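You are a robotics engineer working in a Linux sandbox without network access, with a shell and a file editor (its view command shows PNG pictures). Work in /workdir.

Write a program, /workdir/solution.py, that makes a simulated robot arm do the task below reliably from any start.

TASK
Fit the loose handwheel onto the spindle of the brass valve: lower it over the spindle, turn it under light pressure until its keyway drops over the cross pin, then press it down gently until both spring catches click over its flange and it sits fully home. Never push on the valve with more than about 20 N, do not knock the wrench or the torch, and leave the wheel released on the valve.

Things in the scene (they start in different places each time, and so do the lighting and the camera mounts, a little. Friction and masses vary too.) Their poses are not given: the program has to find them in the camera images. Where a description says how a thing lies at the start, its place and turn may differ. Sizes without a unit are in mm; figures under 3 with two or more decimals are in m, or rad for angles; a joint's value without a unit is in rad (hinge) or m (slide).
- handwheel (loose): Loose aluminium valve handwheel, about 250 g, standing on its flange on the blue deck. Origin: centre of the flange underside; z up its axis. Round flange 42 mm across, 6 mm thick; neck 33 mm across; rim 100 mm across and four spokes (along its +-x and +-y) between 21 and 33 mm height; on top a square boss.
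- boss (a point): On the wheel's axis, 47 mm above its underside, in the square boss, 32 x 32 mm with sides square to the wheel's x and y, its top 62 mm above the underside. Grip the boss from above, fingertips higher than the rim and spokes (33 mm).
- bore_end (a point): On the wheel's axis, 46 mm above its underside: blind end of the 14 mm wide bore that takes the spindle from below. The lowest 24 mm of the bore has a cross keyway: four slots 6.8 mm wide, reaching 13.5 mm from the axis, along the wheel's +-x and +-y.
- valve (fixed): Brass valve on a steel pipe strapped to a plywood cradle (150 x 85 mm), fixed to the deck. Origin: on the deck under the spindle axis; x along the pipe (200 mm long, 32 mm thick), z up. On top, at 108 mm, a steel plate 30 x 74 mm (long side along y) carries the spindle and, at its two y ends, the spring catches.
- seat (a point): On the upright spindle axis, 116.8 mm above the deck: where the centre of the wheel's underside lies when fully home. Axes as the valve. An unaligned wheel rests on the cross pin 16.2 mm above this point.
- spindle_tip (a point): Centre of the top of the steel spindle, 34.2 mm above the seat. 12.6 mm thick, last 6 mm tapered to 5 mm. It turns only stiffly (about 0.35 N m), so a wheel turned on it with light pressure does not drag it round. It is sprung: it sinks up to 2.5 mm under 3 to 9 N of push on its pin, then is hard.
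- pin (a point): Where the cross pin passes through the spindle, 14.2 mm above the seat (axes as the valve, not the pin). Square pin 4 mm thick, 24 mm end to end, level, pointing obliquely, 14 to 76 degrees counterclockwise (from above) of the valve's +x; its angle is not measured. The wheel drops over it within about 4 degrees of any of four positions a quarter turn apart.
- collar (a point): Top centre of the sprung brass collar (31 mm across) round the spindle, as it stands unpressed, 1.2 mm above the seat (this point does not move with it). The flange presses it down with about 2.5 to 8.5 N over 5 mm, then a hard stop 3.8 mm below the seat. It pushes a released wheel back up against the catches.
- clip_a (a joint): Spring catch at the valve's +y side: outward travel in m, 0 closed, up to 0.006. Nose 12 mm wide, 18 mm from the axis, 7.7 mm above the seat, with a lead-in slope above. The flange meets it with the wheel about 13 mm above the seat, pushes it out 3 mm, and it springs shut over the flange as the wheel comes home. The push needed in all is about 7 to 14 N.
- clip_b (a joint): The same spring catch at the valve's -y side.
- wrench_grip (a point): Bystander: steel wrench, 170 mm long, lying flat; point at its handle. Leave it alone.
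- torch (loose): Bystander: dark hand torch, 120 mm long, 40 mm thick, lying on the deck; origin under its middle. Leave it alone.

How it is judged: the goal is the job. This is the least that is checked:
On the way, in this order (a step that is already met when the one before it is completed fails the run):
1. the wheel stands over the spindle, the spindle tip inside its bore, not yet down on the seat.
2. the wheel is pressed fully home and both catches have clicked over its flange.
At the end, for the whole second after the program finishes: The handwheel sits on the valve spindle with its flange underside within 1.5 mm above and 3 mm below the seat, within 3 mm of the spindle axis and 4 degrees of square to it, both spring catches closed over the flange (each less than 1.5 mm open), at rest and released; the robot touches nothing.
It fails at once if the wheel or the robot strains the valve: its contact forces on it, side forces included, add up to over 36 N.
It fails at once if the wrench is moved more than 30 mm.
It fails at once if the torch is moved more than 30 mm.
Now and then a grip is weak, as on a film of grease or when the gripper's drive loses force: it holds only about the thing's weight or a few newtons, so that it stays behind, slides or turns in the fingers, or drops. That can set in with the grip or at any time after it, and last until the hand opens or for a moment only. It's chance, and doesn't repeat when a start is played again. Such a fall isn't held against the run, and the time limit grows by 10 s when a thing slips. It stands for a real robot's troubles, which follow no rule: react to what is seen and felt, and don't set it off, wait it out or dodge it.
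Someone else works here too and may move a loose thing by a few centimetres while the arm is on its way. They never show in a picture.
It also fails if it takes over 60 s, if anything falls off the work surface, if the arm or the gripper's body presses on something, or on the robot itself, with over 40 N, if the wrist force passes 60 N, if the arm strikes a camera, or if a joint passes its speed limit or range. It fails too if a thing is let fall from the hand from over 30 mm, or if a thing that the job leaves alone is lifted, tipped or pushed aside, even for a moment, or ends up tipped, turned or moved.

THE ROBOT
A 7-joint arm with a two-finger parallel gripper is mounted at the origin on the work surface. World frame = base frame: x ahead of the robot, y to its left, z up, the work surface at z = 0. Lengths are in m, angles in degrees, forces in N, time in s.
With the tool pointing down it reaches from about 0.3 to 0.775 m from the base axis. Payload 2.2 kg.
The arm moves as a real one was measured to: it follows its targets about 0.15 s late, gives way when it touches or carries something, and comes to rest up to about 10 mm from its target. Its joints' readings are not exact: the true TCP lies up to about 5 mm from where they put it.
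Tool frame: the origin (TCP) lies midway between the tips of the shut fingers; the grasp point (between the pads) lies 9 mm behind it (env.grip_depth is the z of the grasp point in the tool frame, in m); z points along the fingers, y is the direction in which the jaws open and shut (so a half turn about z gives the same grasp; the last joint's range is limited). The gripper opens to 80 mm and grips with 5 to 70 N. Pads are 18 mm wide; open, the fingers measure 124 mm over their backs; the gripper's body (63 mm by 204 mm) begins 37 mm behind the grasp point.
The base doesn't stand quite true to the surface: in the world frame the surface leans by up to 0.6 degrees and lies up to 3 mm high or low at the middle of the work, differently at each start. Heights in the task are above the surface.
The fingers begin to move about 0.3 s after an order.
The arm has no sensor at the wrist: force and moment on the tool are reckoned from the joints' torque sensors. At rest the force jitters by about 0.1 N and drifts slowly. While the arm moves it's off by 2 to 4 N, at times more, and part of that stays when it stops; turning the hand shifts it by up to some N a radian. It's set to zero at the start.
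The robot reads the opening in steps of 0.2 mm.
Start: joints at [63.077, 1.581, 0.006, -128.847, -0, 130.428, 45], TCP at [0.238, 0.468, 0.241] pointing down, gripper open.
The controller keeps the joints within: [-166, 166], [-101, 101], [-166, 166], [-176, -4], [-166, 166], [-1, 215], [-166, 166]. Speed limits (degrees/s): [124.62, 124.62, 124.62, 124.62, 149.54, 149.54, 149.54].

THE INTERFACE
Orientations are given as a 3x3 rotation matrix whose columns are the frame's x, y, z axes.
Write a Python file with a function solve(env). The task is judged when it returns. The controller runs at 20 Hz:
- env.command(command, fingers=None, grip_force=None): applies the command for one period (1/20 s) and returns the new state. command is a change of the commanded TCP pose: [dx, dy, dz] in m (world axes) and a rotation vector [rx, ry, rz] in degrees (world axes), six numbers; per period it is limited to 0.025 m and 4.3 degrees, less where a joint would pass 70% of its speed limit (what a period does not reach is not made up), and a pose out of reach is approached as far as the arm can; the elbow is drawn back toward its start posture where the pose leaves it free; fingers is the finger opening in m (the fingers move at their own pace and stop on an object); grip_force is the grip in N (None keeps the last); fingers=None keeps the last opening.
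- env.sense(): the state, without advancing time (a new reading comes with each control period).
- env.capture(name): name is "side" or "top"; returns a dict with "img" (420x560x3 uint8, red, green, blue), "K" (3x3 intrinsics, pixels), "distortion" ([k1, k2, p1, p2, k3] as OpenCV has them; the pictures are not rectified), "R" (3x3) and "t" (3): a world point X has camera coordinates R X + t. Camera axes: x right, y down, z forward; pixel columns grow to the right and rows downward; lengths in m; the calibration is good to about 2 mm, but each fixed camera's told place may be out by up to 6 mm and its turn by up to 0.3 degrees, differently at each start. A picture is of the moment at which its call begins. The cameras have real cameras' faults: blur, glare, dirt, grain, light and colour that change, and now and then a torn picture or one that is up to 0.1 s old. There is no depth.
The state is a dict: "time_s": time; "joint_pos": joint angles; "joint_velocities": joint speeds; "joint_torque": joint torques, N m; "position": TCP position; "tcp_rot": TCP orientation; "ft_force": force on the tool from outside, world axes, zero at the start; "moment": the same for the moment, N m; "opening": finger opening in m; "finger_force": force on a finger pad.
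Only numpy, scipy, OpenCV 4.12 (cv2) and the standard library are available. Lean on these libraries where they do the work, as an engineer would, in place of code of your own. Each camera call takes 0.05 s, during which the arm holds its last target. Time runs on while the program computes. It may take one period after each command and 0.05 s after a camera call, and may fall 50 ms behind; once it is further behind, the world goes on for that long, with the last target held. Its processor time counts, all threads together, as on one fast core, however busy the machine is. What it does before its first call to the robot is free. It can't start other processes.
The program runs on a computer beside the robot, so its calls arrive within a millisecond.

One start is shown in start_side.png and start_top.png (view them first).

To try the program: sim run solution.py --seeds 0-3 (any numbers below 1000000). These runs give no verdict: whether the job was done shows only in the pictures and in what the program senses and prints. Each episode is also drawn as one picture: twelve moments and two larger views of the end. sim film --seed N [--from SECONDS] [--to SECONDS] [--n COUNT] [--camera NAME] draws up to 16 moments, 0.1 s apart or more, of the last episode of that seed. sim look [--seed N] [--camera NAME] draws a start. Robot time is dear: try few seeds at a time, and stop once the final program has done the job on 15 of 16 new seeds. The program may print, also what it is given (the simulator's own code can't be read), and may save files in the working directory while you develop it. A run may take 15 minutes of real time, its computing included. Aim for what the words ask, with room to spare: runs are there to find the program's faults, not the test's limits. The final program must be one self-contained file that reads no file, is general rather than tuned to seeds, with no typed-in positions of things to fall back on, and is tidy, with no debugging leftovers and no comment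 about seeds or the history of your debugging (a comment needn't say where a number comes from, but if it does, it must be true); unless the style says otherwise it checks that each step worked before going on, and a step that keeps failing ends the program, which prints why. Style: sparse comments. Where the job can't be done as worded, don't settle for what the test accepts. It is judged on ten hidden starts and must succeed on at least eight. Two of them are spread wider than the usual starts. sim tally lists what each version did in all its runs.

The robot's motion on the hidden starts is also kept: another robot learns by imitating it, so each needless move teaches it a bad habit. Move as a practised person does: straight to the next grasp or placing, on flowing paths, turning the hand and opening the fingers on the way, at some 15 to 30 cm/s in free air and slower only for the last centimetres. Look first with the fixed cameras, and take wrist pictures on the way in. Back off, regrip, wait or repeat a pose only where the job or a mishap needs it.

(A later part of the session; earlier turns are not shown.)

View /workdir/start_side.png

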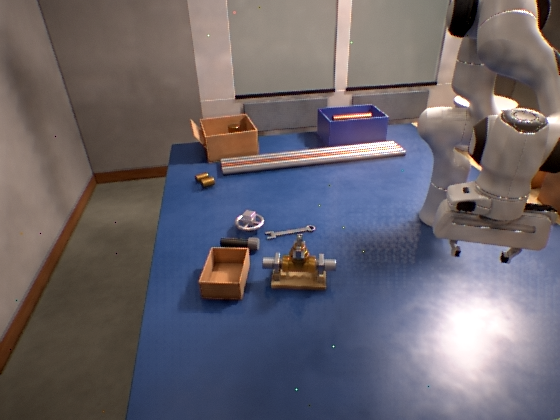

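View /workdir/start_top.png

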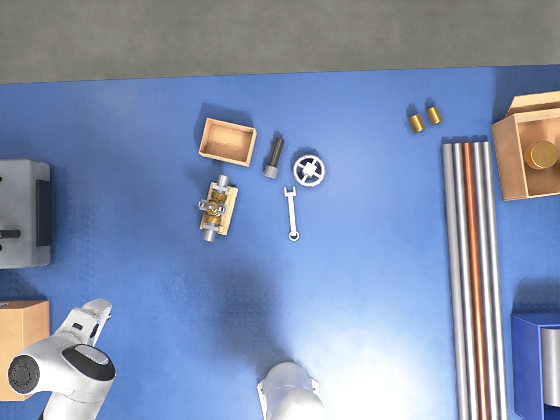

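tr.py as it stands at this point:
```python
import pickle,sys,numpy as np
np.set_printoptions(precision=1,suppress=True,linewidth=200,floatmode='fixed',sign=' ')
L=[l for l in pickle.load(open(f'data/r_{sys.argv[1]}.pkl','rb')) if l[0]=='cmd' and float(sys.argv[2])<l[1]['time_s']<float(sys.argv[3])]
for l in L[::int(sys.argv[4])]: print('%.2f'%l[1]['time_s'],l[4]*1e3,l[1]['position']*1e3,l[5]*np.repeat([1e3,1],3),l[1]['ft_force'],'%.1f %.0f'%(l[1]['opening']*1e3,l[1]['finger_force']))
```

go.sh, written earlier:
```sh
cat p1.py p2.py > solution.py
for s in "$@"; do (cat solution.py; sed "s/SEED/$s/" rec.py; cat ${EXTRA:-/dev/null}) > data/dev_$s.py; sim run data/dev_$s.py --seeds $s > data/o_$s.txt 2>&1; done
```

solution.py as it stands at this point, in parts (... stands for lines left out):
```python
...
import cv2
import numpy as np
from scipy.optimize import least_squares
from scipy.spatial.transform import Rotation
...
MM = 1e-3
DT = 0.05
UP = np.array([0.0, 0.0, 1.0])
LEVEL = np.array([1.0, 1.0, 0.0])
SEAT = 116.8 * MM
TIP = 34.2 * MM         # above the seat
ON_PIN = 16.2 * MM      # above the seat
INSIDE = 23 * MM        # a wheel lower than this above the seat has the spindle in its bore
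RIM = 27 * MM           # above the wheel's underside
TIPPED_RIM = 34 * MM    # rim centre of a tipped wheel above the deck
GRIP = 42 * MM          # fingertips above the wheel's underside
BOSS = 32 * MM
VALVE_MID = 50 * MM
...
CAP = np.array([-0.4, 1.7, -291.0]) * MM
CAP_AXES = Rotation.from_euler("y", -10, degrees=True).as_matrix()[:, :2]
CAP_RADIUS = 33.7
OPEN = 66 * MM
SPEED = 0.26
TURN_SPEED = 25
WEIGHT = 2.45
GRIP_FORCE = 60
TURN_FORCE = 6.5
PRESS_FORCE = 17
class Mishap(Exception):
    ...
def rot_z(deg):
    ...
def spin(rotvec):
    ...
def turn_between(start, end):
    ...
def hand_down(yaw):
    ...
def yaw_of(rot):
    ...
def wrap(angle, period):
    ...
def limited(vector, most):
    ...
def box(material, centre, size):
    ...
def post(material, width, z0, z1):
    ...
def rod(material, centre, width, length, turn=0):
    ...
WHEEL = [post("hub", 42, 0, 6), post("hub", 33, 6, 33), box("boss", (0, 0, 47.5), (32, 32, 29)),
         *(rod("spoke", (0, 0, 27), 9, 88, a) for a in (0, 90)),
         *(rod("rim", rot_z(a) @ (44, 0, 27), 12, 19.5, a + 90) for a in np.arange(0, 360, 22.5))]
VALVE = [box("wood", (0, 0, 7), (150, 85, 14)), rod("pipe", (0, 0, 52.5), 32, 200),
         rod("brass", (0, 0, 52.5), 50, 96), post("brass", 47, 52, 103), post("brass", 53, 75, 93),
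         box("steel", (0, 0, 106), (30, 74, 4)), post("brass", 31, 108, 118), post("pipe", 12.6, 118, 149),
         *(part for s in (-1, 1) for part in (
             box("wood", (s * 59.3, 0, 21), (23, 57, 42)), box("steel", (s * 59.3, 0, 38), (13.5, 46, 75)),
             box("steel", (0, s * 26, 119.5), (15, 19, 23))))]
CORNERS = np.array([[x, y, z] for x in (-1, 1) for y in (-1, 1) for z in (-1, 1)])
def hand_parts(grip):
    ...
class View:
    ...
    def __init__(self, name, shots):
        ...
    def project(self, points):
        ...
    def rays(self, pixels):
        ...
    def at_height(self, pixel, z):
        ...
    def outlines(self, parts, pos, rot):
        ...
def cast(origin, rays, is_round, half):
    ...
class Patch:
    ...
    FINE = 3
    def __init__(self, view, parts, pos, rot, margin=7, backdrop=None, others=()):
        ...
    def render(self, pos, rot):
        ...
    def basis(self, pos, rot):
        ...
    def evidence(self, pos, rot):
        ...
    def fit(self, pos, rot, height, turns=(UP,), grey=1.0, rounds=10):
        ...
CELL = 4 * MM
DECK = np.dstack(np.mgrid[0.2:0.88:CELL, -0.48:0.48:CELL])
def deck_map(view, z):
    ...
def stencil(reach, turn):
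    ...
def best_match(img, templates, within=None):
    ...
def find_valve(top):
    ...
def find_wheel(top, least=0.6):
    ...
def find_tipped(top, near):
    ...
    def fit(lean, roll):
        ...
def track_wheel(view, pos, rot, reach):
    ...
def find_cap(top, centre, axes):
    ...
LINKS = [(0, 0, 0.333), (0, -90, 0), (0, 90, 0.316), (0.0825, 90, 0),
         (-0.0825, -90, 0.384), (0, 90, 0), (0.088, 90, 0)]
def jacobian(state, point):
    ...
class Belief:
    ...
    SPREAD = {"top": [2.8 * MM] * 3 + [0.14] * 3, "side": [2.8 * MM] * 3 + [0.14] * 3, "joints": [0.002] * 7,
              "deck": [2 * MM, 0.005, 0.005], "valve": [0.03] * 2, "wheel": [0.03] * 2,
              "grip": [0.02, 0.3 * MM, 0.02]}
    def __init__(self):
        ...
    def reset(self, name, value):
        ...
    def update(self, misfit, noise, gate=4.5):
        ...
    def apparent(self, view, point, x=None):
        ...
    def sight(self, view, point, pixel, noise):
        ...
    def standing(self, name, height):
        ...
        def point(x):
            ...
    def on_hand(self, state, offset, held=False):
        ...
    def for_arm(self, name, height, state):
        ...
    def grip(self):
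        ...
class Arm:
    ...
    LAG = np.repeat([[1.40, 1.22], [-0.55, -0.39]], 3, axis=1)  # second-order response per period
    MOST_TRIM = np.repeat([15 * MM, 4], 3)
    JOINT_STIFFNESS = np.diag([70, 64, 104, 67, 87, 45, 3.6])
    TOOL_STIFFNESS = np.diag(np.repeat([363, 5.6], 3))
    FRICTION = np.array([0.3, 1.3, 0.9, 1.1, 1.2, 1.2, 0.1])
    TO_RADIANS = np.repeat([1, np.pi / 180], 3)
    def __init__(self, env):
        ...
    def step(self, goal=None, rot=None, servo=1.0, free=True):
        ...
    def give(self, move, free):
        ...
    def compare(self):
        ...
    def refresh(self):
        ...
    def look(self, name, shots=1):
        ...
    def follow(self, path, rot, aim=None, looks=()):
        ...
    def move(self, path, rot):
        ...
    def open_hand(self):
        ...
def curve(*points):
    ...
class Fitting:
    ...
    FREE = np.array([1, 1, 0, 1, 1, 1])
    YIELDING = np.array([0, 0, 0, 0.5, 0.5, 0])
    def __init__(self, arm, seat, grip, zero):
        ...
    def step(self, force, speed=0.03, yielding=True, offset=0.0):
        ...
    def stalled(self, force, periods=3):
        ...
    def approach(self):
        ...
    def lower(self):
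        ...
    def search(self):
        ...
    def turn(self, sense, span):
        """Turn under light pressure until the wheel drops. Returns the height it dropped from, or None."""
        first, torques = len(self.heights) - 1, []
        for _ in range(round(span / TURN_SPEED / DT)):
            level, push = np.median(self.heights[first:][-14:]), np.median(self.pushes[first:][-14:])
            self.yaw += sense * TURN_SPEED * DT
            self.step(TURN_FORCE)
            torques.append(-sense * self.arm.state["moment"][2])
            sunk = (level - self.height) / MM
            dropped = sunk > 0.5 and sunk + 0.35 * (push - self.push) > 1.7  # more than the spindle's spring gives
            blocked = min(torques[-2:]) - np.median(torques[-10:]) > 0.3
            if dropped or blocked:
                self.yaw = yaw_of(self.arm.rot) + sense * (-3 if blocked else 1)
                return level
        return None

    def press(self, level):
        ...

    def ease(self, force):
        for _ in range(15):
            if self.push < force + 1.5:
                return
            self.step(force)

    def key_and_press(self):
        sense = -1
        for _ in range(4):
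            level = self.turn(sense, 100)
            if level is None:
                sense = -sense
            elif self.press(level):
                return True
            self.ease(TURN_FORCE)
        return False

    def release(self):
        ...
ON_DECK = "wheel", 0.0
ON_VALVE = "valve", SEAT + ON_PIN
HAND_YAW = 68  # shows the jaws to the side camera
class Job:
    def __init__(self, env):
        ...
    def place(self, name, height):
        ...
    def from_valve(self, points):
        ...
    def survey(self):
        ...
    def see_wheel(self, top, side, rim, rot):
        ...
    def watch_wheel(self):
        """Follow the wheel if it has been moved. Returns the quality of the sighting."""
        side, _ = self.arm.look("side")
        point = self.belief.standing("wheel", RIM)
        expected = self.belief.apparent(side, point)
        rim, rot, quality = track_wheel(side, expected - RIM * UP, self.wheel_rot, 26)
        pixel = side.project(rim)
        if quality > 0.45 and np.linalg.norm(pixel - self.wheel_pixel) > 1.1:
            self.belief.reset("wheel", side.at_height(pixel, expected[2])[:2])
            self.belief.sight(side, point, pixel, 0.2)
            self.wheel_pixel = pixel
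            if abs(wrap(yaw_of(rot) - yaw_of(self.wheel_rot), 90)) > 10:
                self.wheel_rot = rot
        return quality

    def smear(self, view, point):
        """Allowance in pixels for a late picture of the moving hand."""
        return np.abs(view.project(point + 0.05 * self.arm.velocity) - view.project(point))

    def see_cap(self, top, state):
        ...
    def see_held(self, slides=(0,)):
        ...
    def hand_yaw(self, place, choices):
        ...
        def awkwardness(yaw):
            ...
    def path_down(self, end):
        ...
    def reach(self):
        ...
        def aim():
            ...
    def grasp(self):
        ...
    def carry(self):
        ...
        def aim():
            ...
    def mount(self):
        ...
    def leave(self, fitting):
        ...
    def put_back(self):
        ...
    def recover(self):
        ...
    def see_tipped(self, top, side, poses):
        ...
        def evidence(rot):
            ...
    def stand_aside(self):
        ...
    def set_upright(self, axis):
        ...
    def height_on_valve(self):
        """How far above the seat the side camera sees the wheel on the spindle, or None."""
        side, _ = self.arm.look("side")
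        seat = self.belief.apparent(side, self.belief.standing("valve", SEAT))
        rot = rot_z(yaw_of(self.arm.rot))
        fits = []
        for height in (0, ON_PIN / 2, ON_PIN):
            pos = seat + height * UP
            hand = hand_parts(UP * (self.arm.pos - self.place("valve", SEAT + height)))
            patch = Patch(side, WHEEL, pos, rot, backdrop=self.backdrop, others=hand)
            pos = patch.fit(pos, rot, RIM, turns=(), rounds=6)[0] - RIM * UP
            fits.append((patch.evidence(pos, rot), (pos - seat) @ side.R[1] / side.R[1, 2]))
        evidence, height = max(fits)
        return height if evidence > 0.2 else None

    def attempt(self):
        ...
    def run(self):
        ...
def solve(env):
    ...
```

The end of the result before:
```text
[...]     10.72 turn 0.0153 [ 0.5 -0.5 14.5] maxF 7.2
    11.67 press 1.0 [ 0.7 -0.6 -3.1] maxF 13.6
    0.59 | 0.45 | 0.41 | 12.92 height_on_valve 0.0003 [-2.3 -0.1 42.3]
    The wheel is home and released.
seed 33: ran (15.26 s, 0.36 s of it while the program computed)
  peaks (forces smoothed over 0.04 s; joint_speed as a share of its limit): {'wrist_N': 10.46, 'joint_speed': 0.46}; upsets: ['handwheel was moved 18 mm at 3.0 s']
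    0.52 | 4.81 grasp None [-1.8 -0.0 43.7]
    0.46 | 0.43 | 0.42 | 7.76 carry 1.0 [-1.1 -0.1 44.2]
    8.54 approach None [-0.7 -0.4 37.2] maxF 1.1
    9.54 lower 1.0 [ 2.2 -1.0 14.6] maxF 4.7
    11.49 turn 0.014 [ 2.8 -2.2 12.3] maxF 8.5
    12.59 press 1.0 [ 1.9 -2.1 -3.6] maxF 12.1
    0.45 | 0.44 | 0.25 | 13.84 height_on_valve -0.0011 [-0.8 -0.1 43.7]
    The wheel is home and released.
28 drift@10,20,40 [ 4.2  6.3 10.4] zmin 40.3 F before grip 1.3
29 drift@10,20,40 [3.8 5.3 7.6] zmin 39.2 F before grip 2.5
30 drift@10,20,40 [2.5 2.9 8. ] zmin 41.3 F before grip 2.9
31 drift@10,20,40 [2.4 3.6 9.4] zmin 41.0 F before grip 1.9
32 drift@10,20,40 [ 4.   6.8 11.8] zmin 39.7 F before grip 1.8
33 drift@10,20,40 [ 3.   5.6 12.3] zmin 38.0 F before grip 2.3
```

```bash
cd /workdir; python3 - <<'E'
s=open('p2.py').read()
a=s.index('        side, _ = self.arm.look("side")\n        point = self.belief.standing("wheel", RIM)');b=s.index("    def smear")
s=s[:a]+'''        point = self.belief.standing("wheel", RIM)
        for _ in range(2):  # a move counts only if a second picture shows it too
            side, _ = self.arm.look("side")
            expected = self.belief.apparent(side, point)
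            rim, rot, quality = track_wheel(side, expected - RIM * UP, self.wheel_rot, 26)
            pixel = side.project(rim)
            if quality < 0.45 or np.linalg.norm(pixel - self.wheel_pixel) < 1.1:
                return quality
        self.belief.reset("wheel", side.at_height(pixel, expected[2])[:2])
        self.belief.sight(side, point, pixel, 0.2)
        self.wheel_pixel = pixel
        if abs(wrap(yaw_of(rot) - yaw_of(self.wheel_rot), 90)) > 13:
            self.wheel_rot = rot
        return quality

'''+s[b:]
s=s.replace('''            level, push = np.median(self.heights[first:]''','''            if -sense * self.arm.state["joint_pos"][6] > 150:
                break
            level, push = np.median(self.heights[first:]''')
s=s.replace("    def key_and_press(self):\n",'    def key_and_press(self):\n        """True once the wheel is home. A drop that was only the fingers sliding leads to more turning."""\n')
open('p2.py','w').write(s)
E
cat p1.py p2.py > solution.py; awk 'length>120' solution.py; wc -l solution.py; sed -n '/^class Fitting/,$p' solution.py
```

```text
1119 solution.py
class Fitting:
    """Works the held wheel onto the spindle by feel, starting in free air above it."""
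    FREE = np.array([1, 1, 0, 1, 1, 1])
    YIELDING = np.array([0, 0, 0, 0.5, 0.5, 0])

    def __init__(self, arm, seat, grip, zero):
        self.arm, self.seat, self.grip = arm, seat, grip.copy()
        self.axis = seat.copy()
        self.yaw = yaw_of(arm.goal_rot)
        self.zero = zero  # the force reading with the wheel hanging free
        self.heights, self.pushes = [], []

    wheel = property(lambda self: self.arm.pos + self.arm.rot @ self.grip)
    height = property(lambda self: (self.wheel - self.seat)[2])
    push = property(lambda self: (self.arm.force - self.zero)[2])
    sideways = property(lambda self: (self.arm.force - self.zero) * LEVEL)

    def step(self, force, speed=0.03, yielding=True, offset=0.0):
        """One period of sinking until the valve is pushed with `force`; if yielding, the spindle guides."""
        arm = self.arm
        if arm.opening < BOSS - 5 * MM:
            raise Mishap("the wheel slipped out of the hand")
        if yielding:
            self.axis += 0.25 * (self.wheel - self.axis) + 0.12 * MM * (self.sideways - limited(self.sideways, 2))
        rise = np.clip(0.28 * MM * (self.push - force), -speed * DT, 4 * MM)
        rot = hand_down(self.yaw)
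        goal = (self.axis + offset - rot @ self.grip) * LEVEL + (arm.goal[2] + rise) * UP
        arm.step(goal, rot, self.YIELDING if yielding else self.FREE, free=not yielding)
        self.heights.append(self.height)
        self.pushes.append(self.push)

    def stalled(self, force, periods=3):
        return (len(self.pushes) >= periods and min(self.pushes[-periods:]) > force
                and np.ptp(self.heights[-periods:]) < 0.3 * MM * min(periods, 6))

    def approach(self):
        """Down to the spindle's tip, no faster than the arm closes in on its axis."""
        forces = []
        for k in range(50):
            gap = self.height - TIP + 0.15 * self.arm.velocity[2]
            aligned = np.linalg.norm((self.wheel - self.axis)[:2]) < 1.6 * MM or k > 25
            if self.height > TIP + 4 * MM and self.push < 3:
                forces.append(self.arm.force)
                self.zero = np.median(forces[-6:], axis=0)
            if self.height < TIP + 4 * MM and aligned or self.stalled(3.5):
                return
            self.step(9, np.clip(4 * (gap - 2 * MM), 0.03 if aligned else 0.004, 0.03), yielding=False)

    def lower(self):
        """Over the spindle and onto the pin, led by the taper. False if the wheel stops on the tip instead."""
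        touched = False
        for k in range(60):
            touched = touched or self.push > 2.5 or self.height < TIP - 6 * MM
            self.step(TURN_FORCE + 0.5, yielding=touched)
            if self.height < INSIDE and self.stalled(3):
                return True
            if k > 6 and self.stalled(4.5, 6 if np.linalg.norm(self.sideways) < 3 else 20):
                break
        return self.height < INSIDE

    def search(self):
        """Slide the wheel on the tip until it sinks: to and fro along one slot, with a small weave across."""
        along, across = rot_z(self.yaw).T[:2]
        start, reach = self.seat, 9 * MM
        heading = np.copysign(1, along[1] * self.seat[1])
        for _ in range(4):
            level, self.axis = self.height, self.wheel
            for k in range(110):
                if (self.axis - start) @ along * heading > reach:
                    heading, reach = -heading, min(reach + 2 * MM, 14 * MM)
                self.axis = self.axis + heading * along * 0.014 * DT
                weave = min(2.5 + 0.06 * k, 7) * MM * np.sin(0.45 * k)
                self.step(TURN_FORCE, yielding=False, offset=weave * across)
                if level - self.height > (1 if np.linalg.norm(self.sideways) > 6 else 2.6) * MM:
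                    break
                if np.linalg.norm(self.sideways) > 11:
                    heading = -heading
                    break
            else:
                return False
            self.axis = self.wheel
            if self.lower():
                return True
        return False

    def turn(self, sense, span):
        """Turn under light pressure until the wheel drops. Returns the height it dropped from, or None."""
        first, torques = len(self.heights) - 1, []
        for _ in range(round(span / TURN_SPEED / DT)):
            if -sense * self.arm.state["joint_pos"][6] > 150:
                break
            level, push = np.median(self.heights[first:][-14:]), np.median(self.pushes[first:][-14:])
            self.yaw += sense * TURN_SPEED * DT
            self.step(TURN_FORCE)
            torques.append(-sense * self.arm.state["moment"][2])
            sunk = (level - self.height) / MM
            dropped = sunk > 0.5 and sunk + 0.35 * (push - self.push) > 1.7  # more than the spindle's spring gives
            blocked = min(torques[-2:]) - np.median(torques[-10:]) > 0.3
            if dropped or blocked:
                self.yaw = yaw_of(self.arm.rot) + sense * (-3 if blocked else 1)
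                return level
        return None

    def press(self, level):
        """Push until the wheel stops. True if that is past the catches, on the collar's hard stop."""
        for _ in range(80):
            home = level - self.height > 15 * MM or self.height < 0
            if home and self.stalled(11, 2) or self.stalled(PRESS_FORCE - 1.5, 8):
                return home
            self.step(13.5 if home else PRESS_FORCE, 0.026)
        return False

    def ease(self, force):
        for _ in range(15):
            if self.push < force + 1.5:
                return
            self.step(force)

    def key_and_press(self):
        """True once the wheel is home. A drop that was only the fingers sliding leads to more turning."""
        sense = -1
        for _ in range(4):
            level = self.turn(sense, 100)
            if level is None:
                sense = -sense
            elif self.press(level):
                return True
            self.ease(TURN_FORCE)
        return False

    def release(self):
        """Open the fingers, and take the load off the arm before they let go."""
        arm = self.arm
        arm.fingers = OPEN
        rest, rot = arm.pos.copy(), arm.rot.copy()
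        for _ in range(30):
            arm.load, arm.trim, arm.sliding = 0.6 * arm.load, 0.6 * arm.trim, 0.6 * arm.sliding
            arm.step(rest + 0.6 * (arm.goal - rest), rot, servo=0, free=False)
            if arm.opening > BOSS + 8 * MM:
                arm.load = 0.0
                return
        raise Mishap("the fingers do not open")


# ---------------------------------------------------------------- the job

ON_DECK = "wheel", 0.0
ON_VALVE = "valve", SEAT + ON_PIN
HAND_YAW = 68  # shows the jaws to the side camera


class Job:
    def __init__(self, env):
        self.belief = Belief()
        self.arm = Arm(env)
        self.base = None  # where the loose wheel stands; None while it is held or lost
        self.valve_yaw = self.wheel_rot = self.wheel_pixel = self.backdrop = None

    def place(self, name, height):
        return self.belief.for_arm(name, height, self.arm.state)

    def from_valve(self, points):
        return np.linalg.norm((points - self.place("valve", 0))[..., :2], axis=-1)

    def survey(self):
        belief = self.belief
        for _ in range(3):
            top, state = self.arm.look("top", 3)
            side, _ = self.arm.look("side", 3)
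            valve, wheel = find_valve(top), find_wheel(top)
            if valve and wheel:
                break
        else:
            raise Mishap("the valve and the wheel were not both found")
        middle, rot = valve
        self.valve_yaw = yaw_of(rot)
        point = belief.standing("valve", VALVE_MID)
        belief.reset("valve", middle[:2])
        belief.sight(top, point, top.project(middle), 0.2)
        self.see_cap(top, state)
        rim = self.see_wheel(top, side, *wheel)
        pos = belief.apparent(side, point) - VALVE_MID * UP
        middle = Patch(side, VALVE, pos, rot).fit(pos, rot, VALVE_MID, turns=(), grey=0.5)[0]
        belief.sight(side, point, side.project(middle), (0.2, 0.4))
        hole = np.zeros(side.img.shape[:2], np.uint8)
        outline = side.outlines(WHEEL, rim - RIM * UP, self.wheel_rot).reshape(-1, 2)
        cv2.fillConvexPoly(hole, cv2.convexHull(np.int32(outline.round())), 1)
        self.backdrop = np.float32(cv2.inpaint(np.uint8(side.img), cv2.dilate(hole, None), 2, cv2.INPAINT_TELEA))

    def see_wheel(self, top, side, rim, rot):
        """Take in a wheel that the top camera found on the deck."""
        belief = self.belief
        point = belief.standing("wheel", RIM)
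        belief.reset("wheel", rim[:2])
        belief.sight(top, point, top.project(rim), 0.2)
        expected = belief.apparent(side, point)
        rim, _, quality = track_wheel(side, expected - RIM * UP, rot, 6)
        if quality < 0.45 or not belief.sight(side, point, side.project(rim), 0.2):
            rim = expected
        self.base, self.wheel_rot, self.wheel_pixel = ON_DECK, rot, side.project(rim)
        return rim

    def watch_wheel(self):
        """Follow the wheel if it has been moved. Returns the quality of the sighting."""
        point = self.belief.standing("wheel", RIM)
        for _ in range(2):  # a move counts only if a second picture shows it too
            side, _ = self.arm.look("side")
            expected = self.belief.apparent(side, point)
            rim, rot, quality = track_wheel(side, expected - RIM * UP, self.wheel_rot, 26)
            pixel = side.project(rim)
            if quality < 0.45 or np.linalg.norm(pixel - self.wheel_pixel) < 1.1:
                return quality
        self.belief.reset("wheel", side.at_height(pixel, expected[2])[:2])
        self.belief.sight(side, point, pixel, 0.2)
        self.wheel_pixel = pixel
        if abs(wrap(yaw_of(rot) - yaw_of(self.wheel_rot), 90)) > 13:
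            self.wheel_rot = rot
        return quality

    def smear(self, view, point):
        """Allowance in pixels for a late picture of the moving hand."""
        return np.abs(view.project(point + 0.05 * self.arm.velocity) - view.project(point))

    def see_cap(self, top, state):
        wrist = rot_z(45 - state["joint_pos"][6])
        point = self.belief.on_hand(state, wrist @ CAP)
        centre = self.belief.apparent(top, point)
        pixel = find_cap(top, centre, state["tcp_rot"] @ wrist @ CAP_AXES)
        if pixel is not None:
            slant = np.linalg.norm((centre - top.eye)[:2])
            self.belief.sight(top, point, pixel, 0.1 + slant ** 2 + self.smear(top, centre))

    def see_held(self, slides=(0,)):
        """Sight the held wheel, trying the given slides in the fingers. False if it has slipped."""
        belief = self.belief
        side, state = self.arm.look("side")
        point = belief.on_hand(state, -RIM * UP, held=True)
        rot = state["tcp_rot"] * (1, -1, -1)
        expected = belief.apparent(side, point)
        fits = []
        for slide in np.multiply(slides, MM):
            pos = expected - (RIM + slide) * rot[:, 2]
            patch = Patch(side, WHEEL, pos, rot, backdrop=self.backdrop, others=hand_parts(belief.grip + slide * UP))
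            rim = patch.fit(pos, rot, RIM, turns=(), rounds=6)[0]
            fits.append((patch.evidence(rim - RIM * rot[:, 2], rot), rim))
        rim = max(fits, key=lambda fit: fit[0])[1]
        slide = (rim - expected) @ side.R[1] / -side.R[1, 2]
        if slide > 4.5 * MM:
            belief.grip[2] += slide
            return False
        belief.sight(side, point, side.project(rim), 0.2 + self.smear(side, rim))
        return True

    def hand_yaw(self, place, choices):
        """The handiest of the given turns at which the gripper's body keeps off the valve."""
        def awkwardness(yaw):
            offset = np.abs((self.place("valve", 0) - place) @ rot_z(yaw))[:2]
            gap = np.linalg.norm(np.maximum(offset - (0.032, 0.102), 0))
            return abs(yaw - HAND_YAW) + 20 * max(0, 55 - gap / MM)
        return min(choices, key=awkwardness)

    def path_down(self, end):
        """An arc that clears the valve and comes down on `end` from above."""
        start = self.arm.goal
        over = end * LEVEL + max(start[2], end[2] + min(0.06, np.linalg.norm((end - start)[:2]))) * UP
        clear = min(0.175, start[2] - MM)
        for lift in np.arange(0, 0.14, 0.02):
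            path = curve(start, (start + over) / 2 + lift * UP, (end + 4 * over) / 5 + lift * UP, end)
            if end[2] > SEAT or (path[self.from_valve(path) < 0.09, 2] > clear).all():
                break
        return path

    def reach(self):
        """Bring the open fingers round the boss."""
        arm, (name, height) = self.arm, self.base
        end = self.place(name, height + GRIP)
        yaw, looks = yaw_of(self.wheel_rot), []
        if self.base == ON_DECK:
            yaw = self.hand_yaw(end, wrap(yaw, 90) + np.array([0, 90]))
            looks = [(0.115, self.watch_wheel), (0.055, self.watch_wheel),
                     (0.02, lambda: self.see_cap(*arm.look("top")))]

        def aim():
            return self.place(name, height + GRIP), hand_down(yaw + wrap(yaw_of(self.wheel_rot) - yaw, 90))

        arm.fingers = OPEN
        forces = []
        for left in arm.follow(self.path_down(end), hand_down(yaw), aim, looks):
            forces.append(arm.force[2])
            if left < 0.04 and forces[-1] - np.median(forces[-10:]) > 9 and arm.pos[2] > end[2] + 8 * MM:
                self.base = None
                arm.move(curve(arm.goal, arm.pos + 0.05 * UP), arm.goal_rot)
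                raise Mishap("the fingers met something above the wheel")
            if left < 4 * MM:
                arm.fingers = 0.0

    def grasp(self):
        arm, belief = self.arm, self.belief
        base, self.base = self.base, None
        for _ in range(20):
            if arm.opening < BOSS + 14 * MM:
                break
            arm.step()
        self.see_cap(*arm.look("top"))
        for _ in range(12):
            before = arm.opening
            arm.step(servo=0)
            if abs(before - arm.opening) < 0.3 * MM and abs(arm.opening - BOSS) < 1.5 * MM:
                break
        else:
            raise Mishap(f"the fingers closed to {arm.opening / MM:.0f} mm, not on the boss")
        if not arm.grips_firmly:
            arm.step(servo=0)
        if not arm.grips_firmly:
            self.base = base
            arm.open_hand()
            raise Mishap("the grip is weak")
        state, stood = arm.state, belief.standing(*base)
        belief.reset("grip", GRIP * UP)
        held = belief.on_hand(state, np.zeros(3), held=True)
        belief.update(lambda x: ((held(x) - stood(x)) @ state["tcp_rot"])[::2], (0.6 * MM, 0.4 * MM))
        self.see_held()
        arm.load = WEIGHT

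    def carry(self):
        """To just above the spindle, with the keyway short of where the pin can lie. False after a slip."""
        arm = self.arm
        rot = hand_down(80 + wrap(self.valve_yaw - 80, 90))

        def aim():
            return self.place("valve", SEAT + TIP + 20 * MM) - rot @ self.belief.grip, rot

        start, end = arm.goal, aim()[0]
        away = (start - end) * LEVEL / self.from_valve(start) + 0.6 * UP
        for bend in np.arange(0, 0.2, 0.02):
            path = curve(start, start + 0.17 * UP + bend * away, end + 0.06 * UP, end)
            level_with_plate = (path[:, 2] > 0.1) & (path[:, 2] < 0.17)
            if (self.from_valve(path[level_with_plate]) > 0.105).all():
                break
        for left in arm.follow(path, rot, aim):
            if arm.opening < BOSS - 5 * MM:
                raise Mishap("the wheel slipped out of the hand")
            if left < 1 * MM:
                break
        self.see_cap(*arm.look("top"))
        arm.step()
        return self.see_held((0, 7, 14)) and arm.grips_firmly

    def mount(self):
        """Carry the wheel over and lower it onto the pin."""
        arm, belief = self.arm, self.belief
        firm = self.carry()
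        fitting = Fitting(arm, self.place("valve", SEAT), belief.grip, arm.force)
        fitting.approach()
        if not (fitting.lower() or fitting.search()):
            self.put_back()
            raise Mishap("the bore did not find the spindle")
        held, seat = belief.on_hand(arm.state, np.zeros(3), held=True), belief.standing("valve", SEAT)
        belief.update(lambda x: (held(x) - seat(x))[:2], 1 * MM)
        if not firm:
            self.leave(fitting)
            raise Mishap("the wheel slid in the fingers")
        return fitting

    def leave(self, fitting):
        """Let go of the wheel on the spindle."""
        fitting.release()
        self.base, self.wheel_rot = ON_VALVE, rot_z(yaw_of(self.arm.rot))

    def put_back(self):
        arm, spot = self.arm, self.place("wheel", 0)
        end = spot + 25 * MM * UP - arm.goal_rot @ self.belief.grip
        arm.move(curve(arm.goal, arm.goal + 0.1 * UP, end + 0.17 * UP, end), arm.goal_rot)
        setting = Fitting(arm, spot, self.belief.grip, arm.force)
        for _ in range(40):
            setting.step(6, yielding=False)
            if setting.stalled(3):
                break
        setting.release()
        self.base, self.wheel_rot = ON_DECK, rot_z(yaw_of(arm.rot))

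    def recover(self):
        """Find a wheel that was missed or lost."""
        arm = self.arm
        lost, arm.load = arm.load > 0, 0.0
        arm.open_hand()
        self.wheel_rot = rot_z(yaw_of(arm.rot))
        if lost and self.from_valve(arm.pos) < 0.02 and self.height_on_valve() is not None:
            self.base = ON_VALVE
            return
        last = arm.pos
        if lost and np.linalg.norm((last - self.place("wheel", 0))[:2]) < 0.07 and self.watch_wheel() > 0.7:
            self.base = ON_DECK
            return
        for _ in range(3):
            self.stand_aside()
            top, side = arm.look("top", 3)[0], arm.look("side", 3)[0]
            wheel = find_wheel(top, 0.76)
            if wheel:
                self.see_wheel(top, side, *wheel)
                return
            poses = find_tipped(top, last)
            if poses:
                self.set_upright(self.see_tipped(top, side, poses))
        raise Mishap("the wheel does not stand upright anywhere on the deck")

    def see_tipped(self, top, side, poses):
        """Take in a tipped wheel. Returns its axis, in the pose that the side camera favours."""
        rim, point = poses[0][0], self.belief.standing("wheel", TIPPED_RIM)
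        self.belief.reset("wheel", rim[:2])
        self.belief.sight(top, point, top.project((rim + poses[1][0]) / 2), 0.5)

        def evidence(rot):
            pos = self.belief.apparent(side, point) - RIM * rot[:, 2]
            patch = Patch(side, WHEEL, pos, rot, backdrop=self.backdrop)
            return patch.evidence(patch.fit(pos, rot, RIM, turns=())[0] - RIM * rot[:, 2], rot)

        return max((rot for _, rot in poses), key=evidence)[:, 2]

    def stand_aside(self):
        """Swing the arm out of the top camera's way."""
        arm = self.arm
        bearing = min(np.degrees(np.arctan2(arm.goal[1], arm.goal[0])) + 45, 63)
        end = rot_z(bearing) @ (0.45, 0, 0.24)
        arm.move(curve(arm.goal, *[arm.goal * LEVEL + end * UP] * 2, end), hand_down(HAND_YAW))

    def set_upright(self, axis):
        """Press the raised side of a tipped wheel's rim until the wheel rocks back onto its flange."""
        arm = self.arm
        if self.from_valve(self.place("wheel", 0)) < 0.08:
            raise Mishap("the wheel leans on the valve")
        outward = -axis * LEVEL / np.linalg.norm(axis[:2])
        touch = self.place("wheel", 68 * MM) + 35 * MM * outward
        hand = hand_down(self.hand_yaw(touch, range(20, 125, 15)))
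        arm.fingers = 0.0
        arm.move(self.path_down(touch + 6 * MM * UP), hand)
        unloaded = arm.force[2]
        for _ in arm.follow(curve(arm.goal, touch - 4 * MM * UP, touch + (20 * outward - 18 * UP) * MM), hand):
            if arm.force[2] - unloaded > 12:
                break
        arm.fingers = OPEN

    def height_on_valve(self):
        """How far above the seat the side camera sees the wheel on the spindle, or None."""
        side, _ = self.arm.look("side")
        seat = self.belief.apparent(side, self.belief.standing("valve", SEAT))
        rot = rot_z(yaw_of(self.arm.rot))
        fits = []
        for height in (0, ON_PIN / 2, ON_PIN):
            pos = seat + height * UP
            hand = hand_parts(UP * (self.arm.pos - self.place("valve", SEAT + height)))
            patch = Patch(side, WHEEL, pos, rot, backdrop=self.backdrop, others=hand)
            pos = patch.fit(pos, rot, RIM, turns=(), rounds=6)[0] - RIM * UP
            fits.append((patch.evidence(pos, rot), (pos - seat) @ side.R[1] / side.R[1, 2]))
        evidence, height = max(fits)
        return height if evidence > 0.2 else None

    def attempt(self):
        arm = self.arm
        self.reach()
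        on_valve, unloaded = self.base[0] == "valve", arm.force
        self.grasp()
        if on_valve:
            fitting = Fitting(arm, self.place("valve", SEAT), self.belief.grip, unloaded - WEIGHT * UP)
            fitting.lower()
        else:
            fitting = self.mount()
        home = fitting.key_and_press()
        self.leave(fitting)
        if not home:
            raise Mishap("the wheel does not go home on the spindle")
        arm.move(curve(arm.goal, arm.goal + 0.06 * UP), arm.goal_rot)
        height = self.height_on_valve()
        if height is None:
            height = self.height_on_valve()
        if height is None:
            self.base = None
            raise Mishap("the released wheel is not seen on the valve")
        if height > 9 * MM:
            raise Mishap("the released wheel stands above its seat")

    def run(self):
        self.survey()
        for tries_left in reversed(range(5)):
            try:
                return self.attempt()
            except Mishap as why:
                if not tries_left or self.arm.time > 50:
                    raise
                print("Trying again:", why)
            if self.base is None:
                self.recover()


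def solve(env):
    try:
        Job(env).run()
        print("The wheel is home and released.")
    except Mishap as why:
        print("Stopped:", why)
```

```bash
cd /workdir; cat > off.py <<'E'
_fi=Fitting.__init__; _n=[0]
def _i(s,arm,seat,*a):
    _n[0]+=1; _fi(s,arm,seat+(np.array(OFF)*MM if _n[0]==1 else 0),*a)
Fitting.__init__=_i
E
(echo "OFF=(7,-3,0)"; cat off.py) > data/x.py; EXTRA=data/x.py bash go.sh 22
(echo "OFF=(-5,7,0)"; cat off.py) > data/x.py; EXTRA=data/x.py bash go.sh 27
(echo "OFF=(7,7,0)"; cat off.py; echo "Fitting.search=lambda s:False") > data/x.py; EXTRA=data/x.py bash go.sh 26
for s in 22 27 26; do grep -v -E "printed|1 run|drawn" data/o_$s.txt; done
python3 - <<'E'
import glob,re
o=[]
for f in glob.glob('/workdir/data/f_*.txt'):
    r=[[float(x) for x in re.findall(r'-?\d+\.\d+',l)] for l in open(f) if 'press' in l]
    if r: o.append(max([x[6] for x in r if x[3]>r[-1][3]+6] or [0]))
print(sorted(o))
E
```

```text
seed 22: ran (33.83 s, 0.48 s of it while the program computed)
  peaks (forces smoothed over 0.04 s; joint_speed as a share of its limit): {'wrist_N': 13.68, 'joint_speed': 0.33}
    0.58 | 4.88 grasp None [-1.2 -0.0 41.6]
    0.52 | 0.56 | 0.18 | 7.72 carry 1.0 [-0.7 -0.0 41.8]
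    8.57 approach None [ 1.3 -0.8 38.0] maxF 1.2
    9.02 lower 0.0 [ 1.7 -1.0 33.3] maxF 6.5
    10.42 lower 0.0 [  3.7   3.2  30.9] maxF 8.6
    15.92 search 0.0 [ 5.0 -0.5 31.7] maxF 8.6
    Trying again: the bore did not find the spindle
    0.55 | 21.02 grasp None [-0.3  0.1 42.0]
    Trying again: the wheel slipped out of the hand
    22.37 recover None [-0.3  0.1 42.0]
    0.50 | 23.92 grasp None [-0.1  0.1 40.6]
    0.54 | 0.53 | 0.16 | 26.77 carry 1.0 [-0.1  0.0 40.0]
    27.56 approach None [ 0.1 -1.1 37.7] maxF 0.2
    28.51 lower 1.0 [  1.3   0.2  13.6] maxF 5.0
    30.26 turn 0.013 [  2.2   0.3  12.0] maxF 7.8
    31.16 press 1.0 [ 1.9  0.5 -5.1] maxF 16.0
    0.69 | 0.62 | 0.32 | 32.41 height_on_valve 0.0003 [-0.2 -0.0 40.0]
    The wheel is home and released.
seed 27: ran (16.07 s, 0.33 s of it while the program computed)
  peaks (forces smoothed over 0.04 s; joint_speed as a share of its limit): {'wrist_N': 12.68, 'joint_speed': 0.35}; upsets: ['handwheel was moved 32 mm at 2.5 s']
    0.50 | 4.70 grasp None [ 0.0 -0.1 41.1]
    0.52 | 0.50 | 0.08 | 6.85 carry 1.0 [ 0.1 -0.1 41.1]
    7.72 approach None [  0.2   0.4  38.0] maxF 0.9
    8.18 lower 0.0 [ 0.9 -0.2 32.7] maxF 6.2
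    11.07 lower 0.0 [ 2.9 -7.5 25.1] maxF 8.8
    11.88 lower 1.0 [ 6.0 -6.8 14.0] maxF 16.0
    11.88 search 1.0 [ 6.0 -6.8 14.0] maxF 16.0
    12.57 turn 0.014 [ 5.6 -7.3 12.9] maxF 16.0
    13.43 press 1.0 [ 5.3 -7.3 -3.5] maxF 16.0
    0.53 | 0.41 | 0.33 | 14.68 height_on_valve -0.0001 [-0.1 -0.1 41.2]
    The wheel is home and released.
seed 26: ran (22.98 s, 0.38 s of it while the program computed)
  peaks (forces smoothed over 0.04 s; joint_speed as a share of its limit): {'wrist_N': 12.46, 'joint_speed': 0.4}
    0.54 | 3.93 grasp None [-2.1 -0.0 39.2]
    0.56 | 0.54 | 0.40 | 6.43 carry 1.0 [-2.6 -0.0 39.8]
    7.26 approach None [ 0.7 -0.0 38.1] maxF 0.6
    7.76 lower 0.0 [  0.5   0.0  33.1] maxF 7.2
    Trying again: the bore did not find the spindle
    0.55 | 12.61 grasp None [ 0.1 -0.1 41.6]
    0.60 | 0.54 | 0.26 | 15.11 carry 1.0 [-0.0 -0.0 41.8]
    15.93 approach None [ 0.9 -0.9 37.1] maxF 0.9
    16.73 lower 1.0 [-0.5  0.0 15.5] maxF 5.2
    19.38 turn 0.0146 [ 1.3 -0.2 13.5] maxF 8.5
    20.32 press 1.0 [ 1.3  0.2 -3.3] maxF 17.7
    0.58 | 0.49 | 0.19 | 21.57 height_on_valve 0.0011 [-0.1 -0.0 41.9]
    The wheel is home and released.
[1.4, 1.8, 2.1, 2.7, 3.0, 3.1, 3.2, 3.3, 3.5, 3.6, 4.2, 4.4, 4.4, 4.5, 4.5, 4.6, 4.9, 5.0, 5.0, 5.1, 5.4, 5.6, 5.8, 6.2, 6.9, 7.5]
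```

```bash
cd /workdir; grep -E "search|lower" data/f_27.txt | tail -50; python3 tr.py 22 20.9 21.9 1
```

```text
9.43 search [  3.5   7.4  32.2] [ 0.6 -0.3  7.6] 83.3 -0.2 [ 0.2  0.1] 0.02 31.9 62
9.47 search [  3.5   6.0  32.0] [ 0.3 -0.8  8.2] 83.2 -0.1 [ 0.1  0.1] 0.02 31.9 62
9.53 search [  3.7   4.3  32.0] [ 0.3 -1.5  8.8] 83.1 0.1 [ 0.0  0.0] 0.02 31.9 62
9.57 search [  4.0   2.6  31.9] [ 0.2 -1.5  8.2] 82.9 0.2 [-0.0 -0.0] 0.03 31.9 62
9.62 search [  4.2   1.3  32.0] [ 0.9 -2.3  7.8] 82.8 0.3 [-0.1 -0.0] 0.02 31.9 62
9.68 search [  4.2   0.3  32.3] [ 2.0 -1.8  7.2] 82.8 0.4 [-0.1 -0.0] 0.01 31.9 62
9.72 search [ 3.5 -0.3 32.4] [ 2.4 -2.4  7.1] 82.8 0.4 [-0.1 -0.0] 0.02 31.9 62
9.78 search [ 2.4 -0.8 32.6] [ 4.3 -2.6  6.3] 82.8 0.3 [-0.1 -0.1] 0.04 31.9 62
9.82 search [ 1.0 -1.3 32.7] [ 0.5 -2.2  7.0] 82.8 0.3 [-0.2 -0.1] 0.04 31.9 62
9.88 search [-0.9 -1.9 32.6] [ 1.6 -2.3  6.3] 82.9 0.3 [-0.3 -0.1] 0.01 31.9 62
9.93 search [-2.5 -2.5 32.9] [ 1.1 -2.5  6.1] 82.9 0.2 [-0.3 -0.1] 0.01 31.9 62
9.97 search [-3.3 -3.0 33.3] [-0.6 -2.0  5.1] 82.9 0.2 [-0.3 -0.1] 0.04 31.9 62
10.03 search [-3.2 -3.7 33.3] [-0.9 -1.3  3.6] 83.0 0.2 [-0.3 -0.1] 0.05 31.9 62
10.07 search [-2.9 -5.0 33.0] [-0.3 -2.2  1.0] 83.0 0.2 [-0.4 -0.1] 0.02 31.9 62
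10.12 search [-2.7 -6.6 31.8] [ 0.2  1.4  2.9] 83.0 0.2 [-0.5 -0.2] 0.04 31.9 62
10.18 search [-2.3 -6.5 31.0] [-0.6  0.9  4.0] 83.0 0.1 [-0.5 -0.0] 0.03 31.9 62
10.22 search [-1.2 -6.2 30.4] [-0.7  0.0  4.7] 83.1 0.0 [-0.4  0.1] 0.05 31.9 62
10.28 search [-0.0 -6.5 29.8] [ 0.5  0.2  4.9] 83.1 0.0 [-0.2  0.1] 0.04 31.9 62
10.32 lower [ 1.6 -7.1 29.4] [ 2.6  0.8  2.1] 83.1 0.0 [ 0.0  0.2] 0.04 31.9 62
10.38 lower [ 2.4 -7.8 29.0] [ 1.7  0.5  2.9] 83.1 0.0 [ 0.3  0.3] 0.07 31.9 62
10.43 lower [ 2.6 -7.8 28.6] [ 1.6  0.5  3.2] 83.1 0.0 [ 0.4  0.3] 0.08 31.9 62
10.47 lower [ 2.6 -7.6 28.2] [ 1.8  0.6  3.2] 83.1 0.0 [ 0.4  0.3] 0.09 31.9 62
10.53 lower [ 2.7 -7.6 27.9] [ 1.7  0.8  3.0] 83.1 0.0 [ 0.5  0.3] 0.08 31.9 62
10.57 lower [ 2.7 -7.6 27.7] [ 1.9  0.8  3.1] 83.1 0.0 [ 0.6  0.4] 0.09 31.9 62
10.62 lower [ 2.8 -7.6 27.5] [ 2.0  1.0  3.5] 83.1 0.0 [ 0.6  0.4] 0.08 31.9 62
10.68 lower [ 2.8 -7.6 27.3] [ 2.2  1.3  3.5] 83.1 0.0 [ 0.7  0.4] 0.07 31.9 62
10.72 lower [ 2.8 -7.6 27.1] [ 2.0  1.6  3.9] 83.1 0.0 [ 0.7  0.4] 0.10 31.9 62
10.78 lower [ 2.8 -7.6 26.8] [ 1.9  1.5  4.4] 83.1 0.0 [ 0.7  0.4] 0.09 31.9 62
10.82 lower [ 2.9 -7.6 26.5] [ 1.8  1.7  4.9] 83.1 0.0 [ 0.7  0.4] 0.09 31.9 62
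10.88 lower [ 2.9 -7.5 26.2] [ 1.7  1.5  5.5] 83.1 0.0 [ 0.7  0.4] 0.10 31.9 62
10.93 lower [ 2.9 -7.5 25.9] [ 1.6  1.5  6.0] 83.1 0.0 [ 0.7  0.4] 0.09 31.9 62
10.97 lower [ 2.9 -7.5 25.6] [ 1.9  1.7  6.3] 83.1 0.0 [ 0.7  0.4] 0.09 31.9 62
11.03 lower [ 2.9 -7.5 25.3] [ 2.2  1.5  6.5] 83.1 0.0 [ 0.7  0.4] 0.09 31.9 62
11.07 lower [ 2.9 -7.5 25.1] [ 2.1  1.9  7.0] 83.1 0.0 [ 0.7  0.4] 0.09 31.9 62
11.12 search [ 2.9 -7.5 25.0] [ 2.2  2.0  7.1] 83.1 0.0 [ 0.7  0.4] 0.09 31.9 62
11.18 search [ 2.9 -7.5 24.9] [ 2.2  2.0  7.0] 83.1 0.0 [ 0.7  0.4] 0.08 31.9 62
11.22 search [ 2.9 -7.5 24.9] [ 2.4  2.0  6.9] 83.1 0.0 [ 0.7  0.4] 0.08 31.9 62
11.28 search [ 2.9 -7.5 24.9] [ 2.3  2.0  6.9] 83.1 0.0 [ 0.7  0.4] 0.07 31.9 62
11.32 search [ 2.9 -7.5 24.9] [ 2.3  1.9  6.9] 83.1 0.0 [ 0.7  0.4] 0.09 31.9 62
11.38 search [ 2.9 -7.5 24.9] [ 2.2  1.9  6.8] 83.1 0.0 [ 0.7  0.4] 0.07 31.9 62
11.43 search [ 2.8 -7.6 24.9] [ 2.8  2.0  7.0] 83.1 0.0 [ 0.7  0.4] 0.08 31.9 62
11.47 search [ 2.7 -7.6 24.9] [ 3.6  2.0  6.9] 83.1 0.0 [ 0.6  0.4] 0.08 31.9 62
11.53 search [ 2.9 -7.5 24.9] [ 2.3  1.8  7.4] 83.1 0.0 [ 0.5  0.3] 0.07 31.9 62
11.57 search [ 3.1 -7.5 24.6] [ 2.4  1.1  2.5] 83.1 0.0 [ 0.3  0.3] 0.05 31.9 62
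11.62 search [ 3.3 -7.4 22.6] [ 2.9  2.3  1.4] 83.1 0.0 [ 0.0  0.2] 0.07 31.9 62
11.68 search [ 3.9 -7.3 19.3] [ 2.2  1.7  0.6] 83.1 0.0 [-0.3  0.1] 0.09 31.9 62
11.72 lower [ 4.2 -7.3 15.6] [ 1.3  0.9  2.8] 83.1 0.0 [-0.5  0.0] 0.08 31.9 62
11.78 lower [ 4.9 -7.0 13.4] [-4.6 -1.5 16.0] 83.1 0.0 [-0.7 -0.0] 0.08 31.7 62
11.82 lower [ 6.0 -6.8 14.1] [-0.2 -0.9  6.8] 83.1 0.0 [-0.6  0.0] 0.06 31.9 62
11.88 lower [ 6.0 -6.8 14.0] [-0.0 -0.8  5.3] 83.1 0.0 [-0.6  0.0] 0.05 31.9 62
20.92 [ 598.4 -197.2   41.8] [ 598.8 -197.1   41.6] [-0.3 -0.2  0.1  0.1 -0.1  0.3] [ 1.1 -0.3  0.2] 31.9 60
20.97 [ 598.4 -197.2   41.8] [ 598.8 -197.1   41.6] [-0.4 -0.1  0.1  0.0 -0.0  0.3] [ 0.6 -0.4 -0.0] 31.9 60
21.07 [ 598.4 -197.1   43.9] [ 598.8 -197.1   41.6] [-0.4 -0.1  0.1  0.0 -0.0  0.3] [ 0.5 -0.4  0.2] 31.9 60
21.12 [ 598.3 -197.0   47.8] [ 599.0 -197.1   41.7] [-0.4 -0.1  0.2  0.0 -0.0  0.3] [ 0.1 -0.4 -1.5] 32.1 19
21.17 [ 598.3 -196.4   53.4] [ 599.9 -197.4   42.7] [-0.7 -0.1  0.3  0.0 -0.0  0.3] [ 0.7 -0.4 -1.9] 32.5 6
21.22 [ 598.1 -195.3   60.7] [ 600.9 -197.8   45.0] [-1.5  0.3  0.4  0.1  0.1  0.3] [ 0.7 -0.2 -1.0] 32.5 5
21.27 [ 597.7 -193.0   69.6] [ 601.8 -197.9   48.8] [-2.6  0.8  0.2  0.1  0.3  0.3] [ 1.2 -0.7 -0.9] 32.1 5
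21.32 [ 597.1 -189.3   79.8] [ 602.7 -197.7   54.3] [-3.5  1.2 -0.0  0.2  0.4  0.2] [ 0.8 -1.1 -0.5] 31.9 5
21.37 [ 596.3 -183.7   91.1] [ 603.7 -196.7   61.6] [-4.5  1.7 -0.5  0.2  0.4  0.2] [ 0.6 -1.1 -0.0] 31.9 5
21.42 [ 595.1 -176.6  102.4] [ 604.6 -194.7   70.7] [-5.7  2.2 -1.2  0.1  0.4  0.1] [ 0.1 -1.0 -0.8] 23.4 0
21.47 [ 595.1 -176.6  102.4] [ 605.3 -191.1   81.4] [-7.0  2.5 -2.0  0.0  0.5  0.1] [-0.1 -3.1  0.0] 13.5 0
21.52 [ 595.1 -176.6  102.4] [ 605.1 -185.8   92.8] [-8.3  2.6 -3.1 -0.1  0.5  0.1] [ 1.8 -1.3  1.1] 5.0 0
21.57 [ 595.1 -176.6  102.4] [ 603.2 -180.0  102.2] [-8.4  1.0 -5.4 -0.3  0.5  0.0] [ 0.0  1.5  2.4] 1.8 0
21.62 [ 595.1 -176.6  102.4] [ 599.9 -175.8  107.6] [-6.8 -1.3 -7.2 -0.5  0.4 -0.0] [ 0.5  2.8  3.5] 0.6 0
21.67 [ 595.1 -176.6  102.4] [ 595.7 -173.8  108.9] [-4.4 -3.0 -8.1 -0.6  0.3 -0.0] [-0.2  1.9  3.0] 0.4 0
21.72 [ 595.1 -176.6  102.4] [ 591.5 -173.2  107.1] [-0.5 -3.3 -6.1 -0.6  0.1 -0.0] [-0.5  0.9  1.4] 0.4 0
21.77 [ 595.1 -176.6  102.4] [ 588.4 -173.2  104.1] [ 3.6 -2.9 -2.6 -0.6 -0.3 -0.0] [-0.3  0.5  0.3] 2.6 0
21.82 [ 595.1 -176.6  102.4] [ 586.9 -173.5  101.7] [ 6.6 -2.3  1.1 -0.6 -0.6  0.0] [-0.1  0.1  0.2] 6.7 0
21.87 [ 595.1 -176.6  102.4] [ 587.0 -173.7  100.5] [ 8.0 -2.0  3.3 -0.5 -0.7  0.0] [ 0.6  0.1 -0.4] 11.3 0
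```

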